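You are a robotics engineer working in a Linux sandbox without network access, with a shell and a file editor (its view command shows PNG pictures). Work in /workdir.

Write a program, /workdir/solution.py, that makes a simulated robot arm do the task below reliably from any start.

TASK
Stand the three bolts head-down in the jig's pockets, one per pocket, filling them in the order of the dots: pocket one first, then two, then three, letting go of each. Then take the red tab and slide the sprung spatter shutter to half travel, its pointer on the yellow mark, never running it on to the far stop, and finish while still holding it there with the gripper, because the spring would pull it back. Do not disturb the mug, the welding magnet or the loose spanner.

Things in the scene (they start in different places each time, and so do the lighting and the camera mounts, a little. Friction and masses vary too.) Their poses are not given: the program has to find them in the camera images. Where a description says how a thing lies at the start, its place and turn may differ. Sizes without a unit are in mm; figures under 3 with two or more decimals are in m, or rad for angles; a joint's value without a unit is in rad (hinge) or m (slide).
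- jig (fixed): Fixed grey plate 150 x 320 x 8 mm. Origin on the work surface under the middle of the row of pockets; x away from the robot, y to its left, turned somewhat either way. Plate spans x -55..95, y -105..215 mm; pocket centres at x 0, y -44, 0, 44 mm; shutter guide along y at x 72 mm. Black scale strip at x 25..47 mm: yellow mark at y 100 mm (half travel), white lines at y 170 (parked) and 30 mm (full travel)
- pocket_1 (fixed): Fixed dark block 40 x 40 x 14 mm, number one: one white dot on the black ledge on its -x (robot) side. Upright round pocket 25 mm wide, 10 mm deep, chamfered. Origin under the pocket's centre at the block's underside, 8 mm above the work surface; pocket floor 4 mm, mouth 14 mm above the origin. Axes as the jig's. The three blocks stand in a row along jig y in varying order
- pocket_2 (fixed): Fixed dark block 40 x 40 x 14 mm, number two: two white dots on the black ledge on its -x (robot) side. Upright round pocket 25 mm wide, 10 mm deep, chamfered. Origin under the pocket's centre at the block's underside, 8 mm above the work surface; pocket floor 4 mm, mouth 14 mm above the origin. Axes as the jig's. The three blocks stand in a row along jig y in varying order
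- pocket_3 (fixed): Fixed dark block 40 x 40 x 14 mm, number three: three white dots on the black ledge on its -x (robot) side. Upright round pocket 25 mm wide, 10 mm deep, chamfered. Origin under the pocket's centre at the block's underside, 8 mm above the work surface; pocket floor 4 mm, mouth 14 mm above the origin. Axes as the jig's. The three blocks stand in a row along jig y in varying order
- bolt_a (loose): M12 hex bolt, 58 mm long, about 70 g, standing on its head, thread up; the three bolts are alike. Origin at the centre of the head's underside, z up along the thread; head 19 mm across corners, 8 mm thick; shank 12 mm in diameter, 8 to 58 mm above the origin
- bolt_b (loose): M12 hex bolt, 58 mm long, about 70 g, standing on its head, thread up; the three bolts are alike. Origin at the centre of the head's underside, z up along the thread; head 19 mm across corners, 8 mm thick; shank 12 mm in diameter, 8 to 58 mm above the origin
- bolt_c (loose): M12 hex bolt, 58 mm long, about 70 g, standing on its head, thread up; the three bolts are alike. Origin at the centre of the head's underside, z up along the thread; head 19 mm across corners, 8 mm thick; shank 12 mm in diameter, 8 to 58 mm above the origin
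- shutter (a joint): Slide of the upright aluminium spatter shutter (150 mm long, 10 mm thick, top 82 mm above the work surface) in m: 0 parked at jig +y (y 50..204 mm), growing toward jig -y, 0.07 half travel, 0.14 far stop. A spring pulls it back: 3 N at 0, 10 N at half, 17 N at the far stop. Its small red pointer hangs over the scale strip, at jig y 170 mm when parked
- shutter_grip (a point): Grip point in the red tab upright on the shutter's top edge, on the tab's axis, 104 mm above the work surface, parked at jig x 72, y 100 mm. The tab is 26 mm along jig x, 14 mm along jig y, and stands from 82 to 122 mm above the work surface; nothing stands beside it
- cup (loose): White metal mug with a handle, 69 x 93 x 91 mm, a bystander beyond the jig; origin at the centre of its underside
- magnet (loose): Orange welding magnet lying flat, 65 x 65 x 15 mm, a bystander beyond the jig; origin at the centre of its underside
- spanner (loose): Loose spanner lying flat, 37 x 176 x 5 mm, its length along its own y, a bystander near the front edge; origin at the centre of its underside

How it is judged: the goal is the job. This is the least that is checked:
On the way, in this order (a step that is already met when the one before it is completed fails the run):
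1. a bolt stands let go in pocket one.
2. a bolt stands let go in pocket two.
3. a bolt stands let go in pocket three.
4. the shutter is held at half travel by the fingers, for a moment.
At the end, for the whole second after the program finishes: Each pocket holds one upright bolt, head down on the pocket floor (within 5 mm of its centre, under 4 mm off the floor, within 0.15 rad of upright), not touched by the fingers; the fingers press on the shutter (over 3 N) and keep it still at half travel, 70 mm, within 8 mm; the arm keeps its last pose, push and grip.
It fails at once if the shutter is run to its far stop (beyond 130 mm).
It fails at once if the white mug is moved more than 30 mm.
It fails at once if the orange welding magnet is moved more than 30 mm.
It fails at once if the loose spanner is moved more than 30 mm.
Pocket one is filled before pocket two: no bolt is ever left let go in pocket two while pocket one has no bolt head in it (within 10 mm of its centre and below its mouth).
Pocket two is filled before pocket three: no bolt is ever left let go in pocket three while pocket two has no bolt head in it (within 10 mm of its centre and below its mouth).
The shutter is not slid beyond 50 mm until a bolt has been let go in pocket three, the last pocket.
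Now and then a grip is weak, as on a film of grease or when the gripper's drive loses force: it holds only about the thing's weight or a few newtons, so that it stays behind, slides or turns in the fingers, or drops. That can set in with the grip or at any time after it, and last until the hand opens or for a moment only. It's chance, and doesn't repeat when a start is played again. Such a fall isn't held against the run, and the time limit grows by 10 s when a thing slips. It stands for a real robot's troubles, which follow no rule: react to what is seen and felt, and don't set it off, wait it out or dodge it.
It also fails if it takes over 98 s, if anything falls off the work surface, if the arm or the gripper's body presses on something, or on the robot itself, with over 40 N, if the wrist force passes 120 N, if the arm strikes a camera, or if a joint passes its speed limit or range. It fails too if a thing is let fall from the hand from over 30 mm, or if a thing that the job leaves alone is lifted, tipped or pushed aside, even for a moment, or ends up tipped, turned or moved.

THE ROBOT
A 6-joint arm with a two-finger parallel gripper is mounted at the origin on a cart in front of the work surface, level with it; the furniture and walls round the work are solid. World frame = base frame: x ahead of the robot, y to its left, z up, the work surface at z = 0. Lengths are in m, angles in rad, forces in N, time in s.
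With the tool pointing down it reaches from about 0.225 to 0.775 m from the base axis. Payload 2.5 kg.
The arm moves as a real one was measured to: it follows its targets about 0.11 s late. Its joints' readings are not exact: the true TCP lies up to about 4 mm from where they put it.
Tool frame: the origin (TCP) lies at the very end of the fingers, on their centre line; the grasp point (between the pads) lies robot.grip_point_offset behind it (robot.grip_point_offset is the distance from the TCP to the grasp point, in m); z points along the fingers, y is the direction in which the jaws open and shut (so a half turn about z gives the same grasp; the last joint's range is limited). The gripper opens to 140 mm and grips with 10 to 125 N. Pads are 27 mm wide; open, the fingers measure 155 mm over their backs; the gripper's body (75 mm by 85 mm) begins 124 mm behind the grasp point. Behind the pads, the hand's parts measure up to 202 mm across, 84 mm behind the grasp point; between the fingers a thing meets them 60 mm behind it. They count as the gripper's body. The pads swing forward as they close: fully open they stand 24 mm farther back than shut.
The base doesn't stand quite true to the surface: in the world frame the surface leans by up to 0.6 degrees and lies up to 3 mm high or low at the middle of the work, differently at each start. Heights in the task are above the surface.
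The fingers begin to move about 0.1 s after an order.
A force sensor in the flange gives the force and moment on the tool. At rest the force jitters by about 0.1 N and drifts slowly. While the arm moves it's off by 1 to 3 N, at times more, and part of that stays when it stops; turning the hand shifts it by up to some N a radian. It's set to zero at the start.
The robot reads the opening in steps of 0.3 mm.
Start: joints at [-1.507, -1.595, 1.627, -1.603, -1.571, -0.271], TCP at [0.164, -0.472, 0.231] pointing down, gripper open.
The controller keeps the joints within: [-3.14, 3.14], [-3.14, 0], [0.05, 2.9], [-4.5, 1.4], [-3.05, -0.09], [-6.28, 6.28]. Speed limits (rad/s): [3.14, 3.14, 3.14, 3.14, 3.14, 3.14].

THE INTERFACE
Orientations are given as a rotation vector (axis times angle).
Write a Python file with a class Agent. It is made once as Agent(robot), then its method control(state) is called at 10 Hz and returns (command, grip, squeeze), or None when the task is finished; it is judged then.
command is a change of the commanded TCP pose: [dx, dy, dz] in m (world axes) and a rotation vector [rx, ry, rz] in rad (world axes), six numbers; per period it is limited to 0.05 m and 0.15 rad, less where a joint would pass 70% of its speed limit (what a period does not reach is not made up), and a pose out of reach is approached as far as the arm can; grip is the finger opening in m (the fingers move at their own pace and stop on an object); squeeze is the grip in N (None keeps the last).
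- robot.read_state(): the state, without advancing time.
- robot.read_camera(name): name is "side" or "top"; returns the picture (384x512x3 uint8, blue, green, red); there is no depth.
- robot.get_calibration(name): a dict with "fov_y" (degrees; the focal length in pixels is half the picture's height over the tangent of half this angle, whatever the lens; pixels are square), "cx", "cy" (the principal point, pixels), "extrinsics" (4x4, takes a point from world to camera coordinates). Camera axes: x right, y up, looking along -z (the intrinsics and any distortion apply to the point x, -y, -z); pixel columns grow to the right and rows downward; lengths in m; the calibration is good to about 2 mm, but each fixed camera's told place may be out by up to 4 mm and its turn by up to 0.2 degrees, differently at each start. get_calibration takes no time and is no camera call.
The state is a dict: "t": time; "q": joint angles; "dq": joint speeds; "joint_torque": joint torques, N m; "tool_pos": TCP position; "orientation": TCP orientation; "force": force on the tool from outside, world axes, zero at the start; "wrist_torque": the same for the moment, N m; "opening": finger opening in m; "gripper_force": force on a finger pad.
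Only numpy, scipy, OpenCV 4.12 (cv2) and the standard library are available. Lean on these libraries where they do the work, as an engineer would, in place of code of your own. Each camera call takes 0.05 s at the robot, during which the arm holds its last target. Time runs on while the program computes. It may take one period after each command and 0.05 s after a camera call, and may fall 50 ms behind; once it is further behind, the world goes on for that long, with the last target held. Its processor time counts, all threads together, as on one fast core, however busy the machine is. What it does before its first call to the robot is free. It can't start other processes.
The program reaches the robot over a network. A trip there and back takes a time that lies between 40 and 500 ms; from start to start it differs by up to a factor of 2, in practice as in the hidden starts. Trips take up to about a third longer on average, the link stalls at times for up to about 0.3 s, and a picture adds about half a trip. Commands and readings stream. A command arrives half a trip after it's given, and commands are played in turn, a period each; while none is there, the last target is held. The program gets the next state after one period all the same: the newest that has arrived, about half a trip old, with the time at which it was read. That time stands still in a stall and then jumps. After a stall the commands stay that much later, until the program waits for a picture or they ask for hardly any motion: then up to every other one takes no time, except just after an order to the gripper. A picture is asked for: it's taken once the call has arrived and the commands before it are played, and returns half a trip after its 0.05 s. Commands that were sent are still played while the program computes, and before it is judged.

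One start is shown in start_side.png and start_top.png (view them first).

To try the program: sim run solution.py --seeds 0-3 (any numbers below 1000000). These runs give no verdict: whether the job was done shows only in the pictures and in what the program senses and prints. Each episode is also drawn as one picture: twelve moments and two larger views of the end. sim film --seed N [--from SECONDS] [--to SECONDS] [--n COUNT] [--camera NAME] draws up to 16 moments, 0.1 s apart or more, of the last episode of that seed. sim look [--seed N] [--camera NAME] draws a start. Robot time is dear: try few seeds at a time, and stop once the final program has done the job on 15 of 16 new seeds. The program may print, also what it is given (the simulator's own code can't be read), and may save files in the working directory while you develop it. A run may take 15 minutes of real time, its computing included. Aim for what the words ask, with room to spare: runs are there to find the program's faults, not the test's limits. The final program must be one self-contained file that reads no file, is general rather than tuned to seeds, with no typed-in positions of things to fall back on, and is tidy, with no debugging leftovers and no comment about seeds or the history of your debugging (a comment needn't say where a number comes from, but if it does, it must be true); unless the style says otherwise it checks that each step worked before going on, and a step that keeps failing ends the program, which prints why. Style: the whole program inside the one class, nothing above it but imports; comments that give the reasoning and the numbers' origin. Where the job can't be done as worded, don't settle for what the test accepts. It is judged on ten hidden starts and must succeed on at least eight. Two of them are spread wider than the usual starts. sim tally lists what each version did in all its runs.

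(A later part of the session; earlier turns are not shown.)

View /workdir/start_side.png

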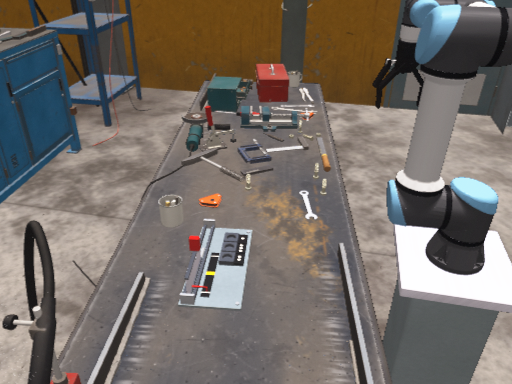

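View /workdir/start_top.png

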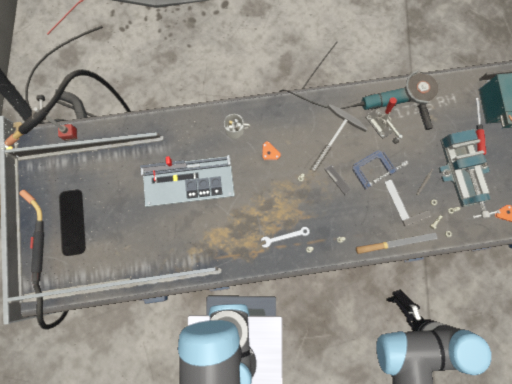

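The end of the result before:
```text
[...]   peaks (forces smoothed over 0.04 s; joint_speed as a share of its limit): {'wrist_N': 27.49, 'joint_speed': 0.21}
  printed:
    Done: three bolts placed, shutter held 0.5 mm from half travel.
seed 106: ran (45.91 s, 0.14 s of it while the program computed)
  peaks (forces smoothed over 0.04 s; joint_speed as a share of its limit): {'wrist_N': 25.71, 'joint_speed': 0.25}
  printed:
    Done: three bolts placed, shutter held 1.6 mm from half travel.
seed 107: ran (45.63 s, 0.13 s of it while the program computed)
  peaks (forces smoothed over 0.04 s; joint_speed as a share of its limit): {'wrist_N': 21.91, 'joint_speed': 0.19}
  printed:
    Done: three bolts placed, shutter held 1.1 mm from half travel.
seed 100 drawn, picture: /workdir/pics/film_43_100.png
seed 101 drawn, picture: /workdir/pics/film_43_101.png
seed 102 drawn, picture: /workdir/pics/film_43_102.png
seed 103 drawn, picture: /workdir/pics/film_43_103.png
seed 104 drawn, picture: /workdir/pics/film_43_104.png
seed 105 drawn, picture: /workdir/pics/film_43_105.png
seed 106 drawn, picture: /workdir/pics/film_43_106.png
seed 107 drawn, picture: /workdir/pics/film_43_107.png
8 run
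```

```bash
cd /workdir; sim run solution.py --seeds 108-115 | grep -v drawn; python3 - <<'E'
import cv2,glob,numpy as np
T=[]
for s in range(100,116):
    im=cv2.imread(sorted(glob.glob(f'pics/film_*_{s}.png'))[-1])[675:,600:]
    hsv=cv2.cvtColor(im,cv2.COLOR_BGR2HSV);m=cv2.inRange(hsv,(22,170,130),(35,255,255));m[:230]=0
    y,x=np.argwhere(m).mean(0)
    c=cv2.resize(cv2.getRectSubPix(im,(120,120),(x+15,y-35)),None,fx=4,fy=4,interpolation=cv2.INTER_CUBIC)
    c=cv2.convertScaleAbs(c,alpha=1.5);cv2.putText(c,str(s),(4,22),0,.8,(0,255,0),2);T.append(c)
cv2.imwrite('pics/ends.png',np.vstack([np.hstack(T[i:i+4]) for i in range(0,16,4)]))
E
```

View /workdir/pics/ends.png

```text
seed 108: ran (46.51 s, 0.14 s of it while the program computed)
  peaks (forces smoothed over 0.04 s; joint_speed as a share of its limit): {'wrist_N': 25.62, 'joint_speed': 0.25}
  printed:
    Done: three bolts placed, shutter held 1.5 mm from half travel.
seed 109: ran (45.63 s, 0.12 s of it while the program computed)
  peaks (forces smoothed over 0.04 s; joint_speed as a share of its limit): {'wrist_N': 20.63, 'joint_speed': 0.23}
  printed:
    Done: three bolts placed, shutter held 0.6 mm from half travel.
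seed 110: ran (48.24 s, 0.16 s of it while the program computed)
  peaks (forces smoothed over 0.04 s; joint_speed as a share of its limit): {'wrist_N': 21.86, 'joint_speed': 0.27}
  printed:
    Done: three bolts placed, shutter held 1.0 mm from half travel.
seed 111: ran (43.61 s, 0.15 s of it while the program computed)
  peaks (forces smoothed over 0.04 s; joint_speed as a share of its limit): {'wrist_N': 31.47, 'joint_speed': 0.3}
  printed:
    Done: three bolts placed, shutter held 0.0 mm from half travel.
seed 112: ran (48.42 s, 0.09 s of it while the program computed)
  peaks (forces smoothed over 0.04 s; joint_speed as a share of its limit): {'wrist_N': 33.63, 'joint_speed': 0.25}
  printed:
    Done: three bolts placed, shutter held 0.5 mm from half travel.
seed 113: ran (45.42 s, 0.12 s of it while the program computed)
  peaks (forces smoothed over 0.04 s; joint_speed as a share of its limit): {'wrist_N': 26.88, 'joint_speed': 0.25}
  printed:
    Done: three bolts placed, shutter held 0.0 mm from half travel.
seed 114: ran (43.68 s, 0.14 s of it while the program computed)
  peaks (forces smoothed over 0.04 s; joint_speed as a share of its limit): {'wrist_N': 35.24, 'joint_speed': 0.23}
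  printed:
    Done: three bolts placed, shutter held 1.8 mm from half travel.
seed 115: ran (53.25 s, 0.43 s of it while the program computed)
  peaks (forces smoothed over 0.04 s; joint_speed as a share of its limit): {'wrist_N': 21.6, 'joint_speed': 0.27}
  printed:
    Setback at pocket 1: the fingers have lost their hold.
    Done: three bolts placed, shutter held 1.1 mm from half travel.
8 run
```

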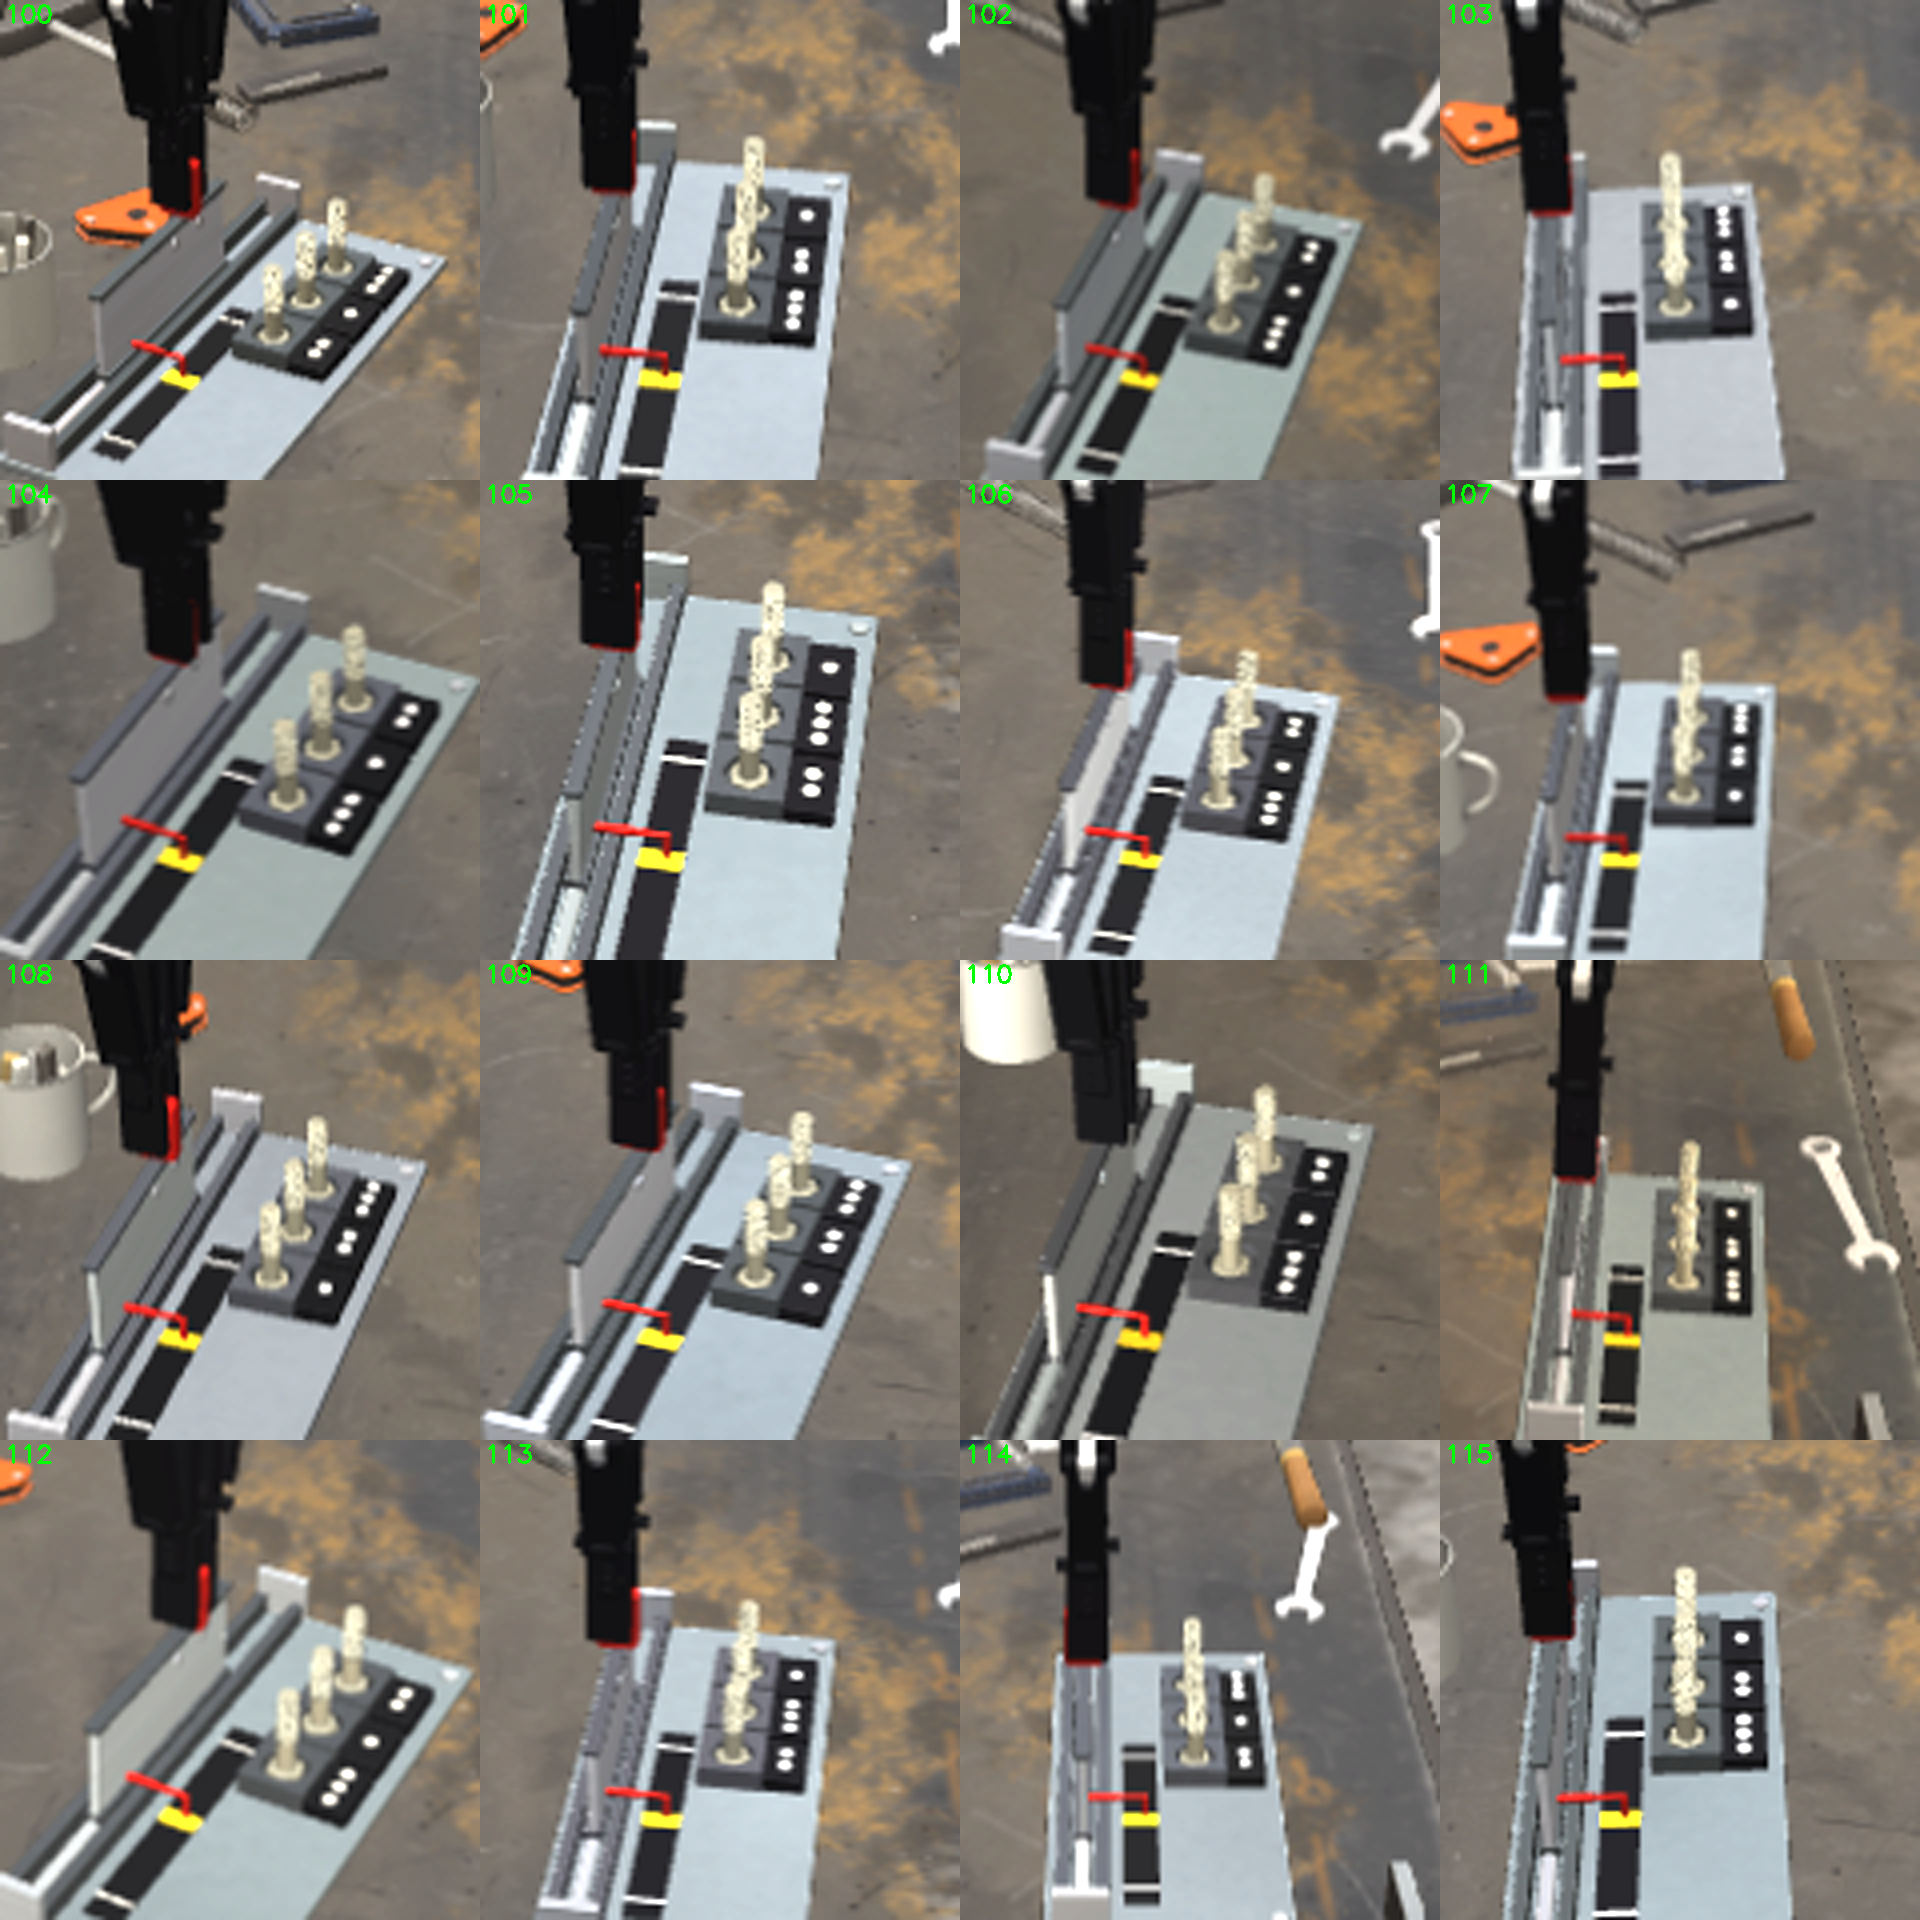

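```bash
cd /workdir; python3 - <<'E'
import cv2,glob,numpy as np
T=[]
for s in range(100,116):
    full=cv2.imread(sorted(glob.glob(f'pics/film_*_{s}.png'))[-1]);im=full[675:,600:]
    m=cv2.inRange(cv2.cvtColor(im,cv2.COLOR_BGR2HSV),(22,170,130),(35,255,255));m[:230]=0
    y,x=np.argwhere(m).mean(0)/2
    r=[]
    for k in ((5,7) if s==115 else (4,7)):
        f=full[k//4*225:k//4*225+225,k%4*300:k%4*300+300]
        r.append(cv2.convertScaleAbs(cv2.resize(cv2.getRectSubPix(f,(40,40),(x+10,y-12)),None,fx=6,fy=6,interpolation=cv2.INTER_CUBIC),alpha=1.5))
    c=np.hstack(r);cv2.putText(c,str(s),(4,22),0,.8,(0,255,0),2);T.append(c)
cv2.imwrite('pics/order.png',np.vstack([np.hstack(T[i:i+4]) for i in range(0,16,4)]))
E
sim film --seed 115 --from 2.5 --to 13 --n 16; sim tally | tail -15; grep -c DEV solution.py
```

View /workdir/pics/order.png

```text
picture: /workdir/pics/part_1_115.png
version 1, capture.py: 24 runs, on seeds 0-23; peak wrist force 0 N, highest fall 0 mm, largest shift of a thing to be left alone 0 mm
version 2, dev.py: 2 runs, on seeds 0-1; peak wrist force 133 N, highest fall 4 mm, largest shift of a thing to be left alone 0 mm
version 3, dev.py: 4 runs, on seeds 0,2-4; peak wrist force 32 N, highest fall 0 mm, largest shift of a thing to be left alone 0 mm
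version 4, dev.py: 1 runs, on seeds 5; peak wrist force 38 N, highest fall 20 mm, largest shift of a thing to be left alone 0 mm
version 5, dev.py: 1 runs, on seeds 6; peak wrist force 42 N, highest fall 4 mm, largest shift of a thing to be left alone 0 mm
version 6, dev.py: 1 runs, on seeds 7; peak wrist force 26 N, highest fall 5 mm, largest shift of a thing to be left alone 0 mm
version 7, dev.py: 2 runs, on seeds 8-9; peak wrist force 48 N, highest fall 8 mm, largest shift of a thing to be left alone 0 mm
version 8, solution.py as it stands: 16 runs, on seeds 100-115; peak wrist force 35 N, highest fall 0 mm, largest shift of a thing to be left alone 0 mm
0
```

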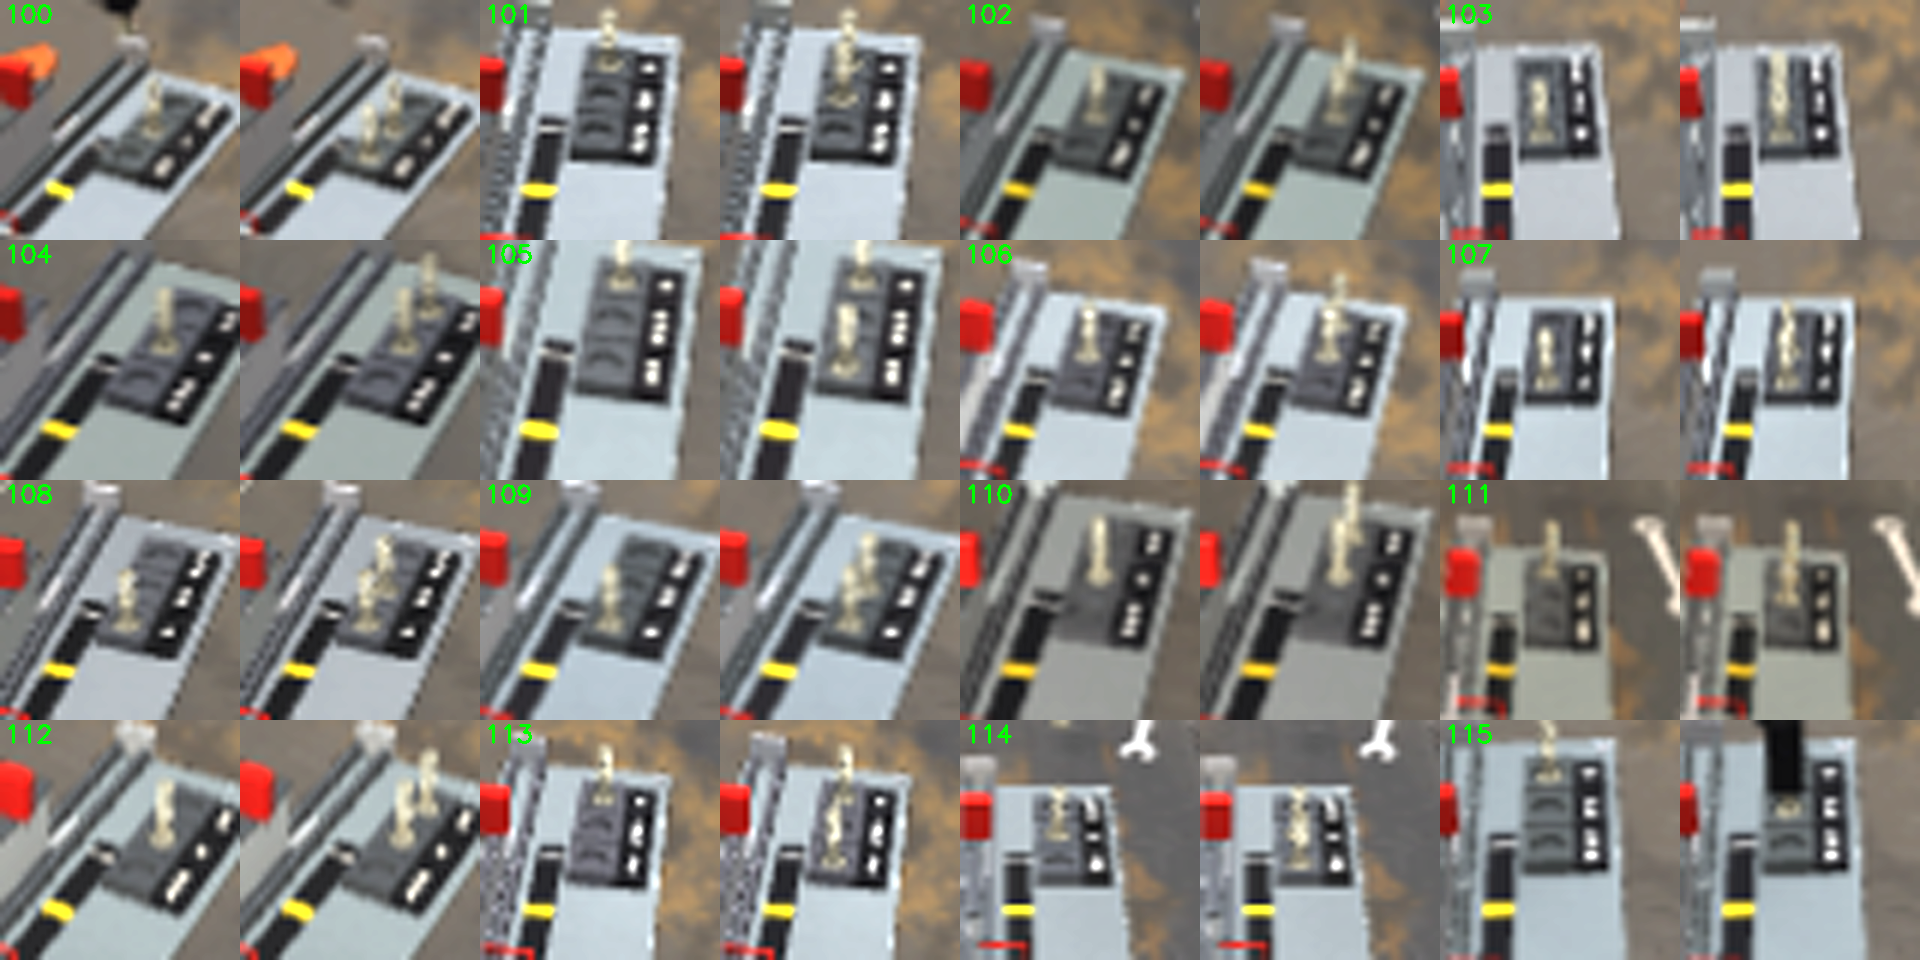

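View /workdir/pics/part_1_115.png

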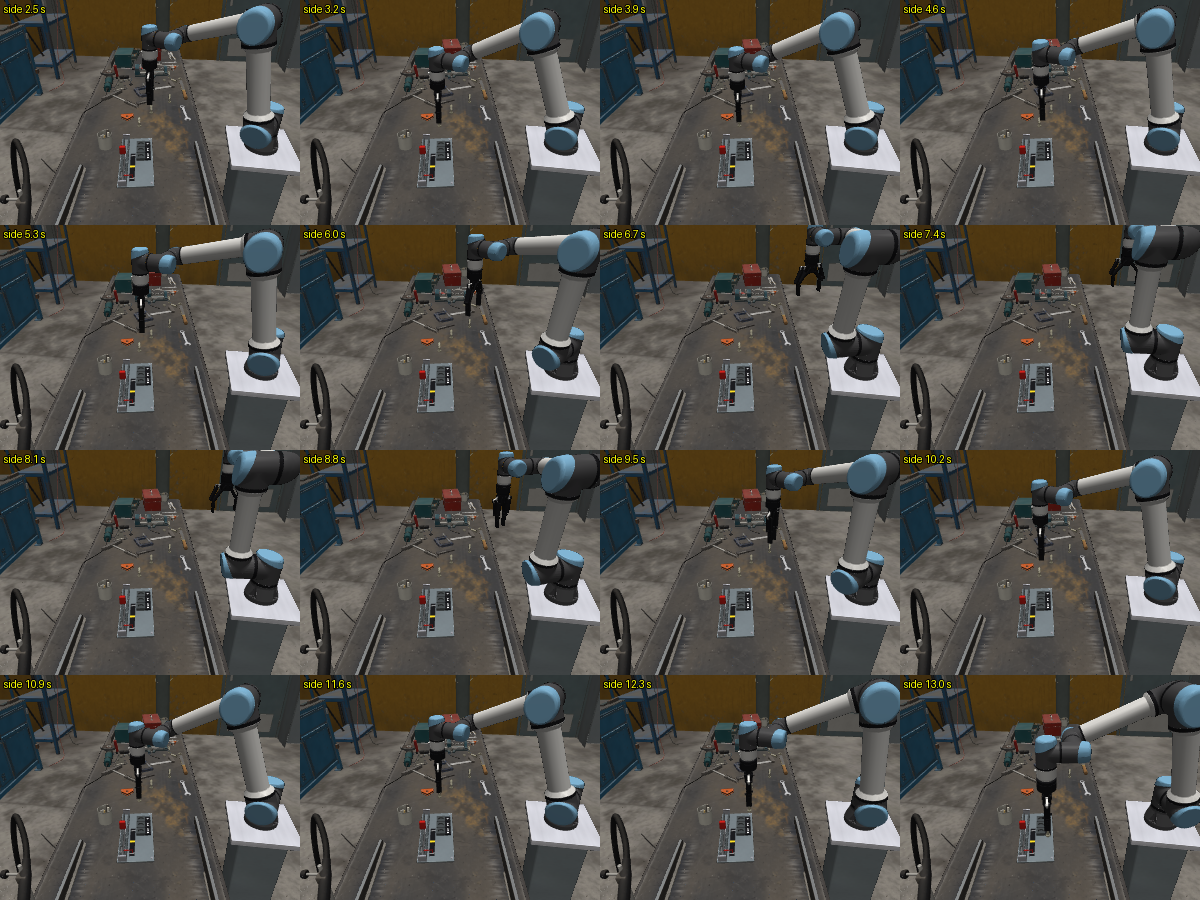

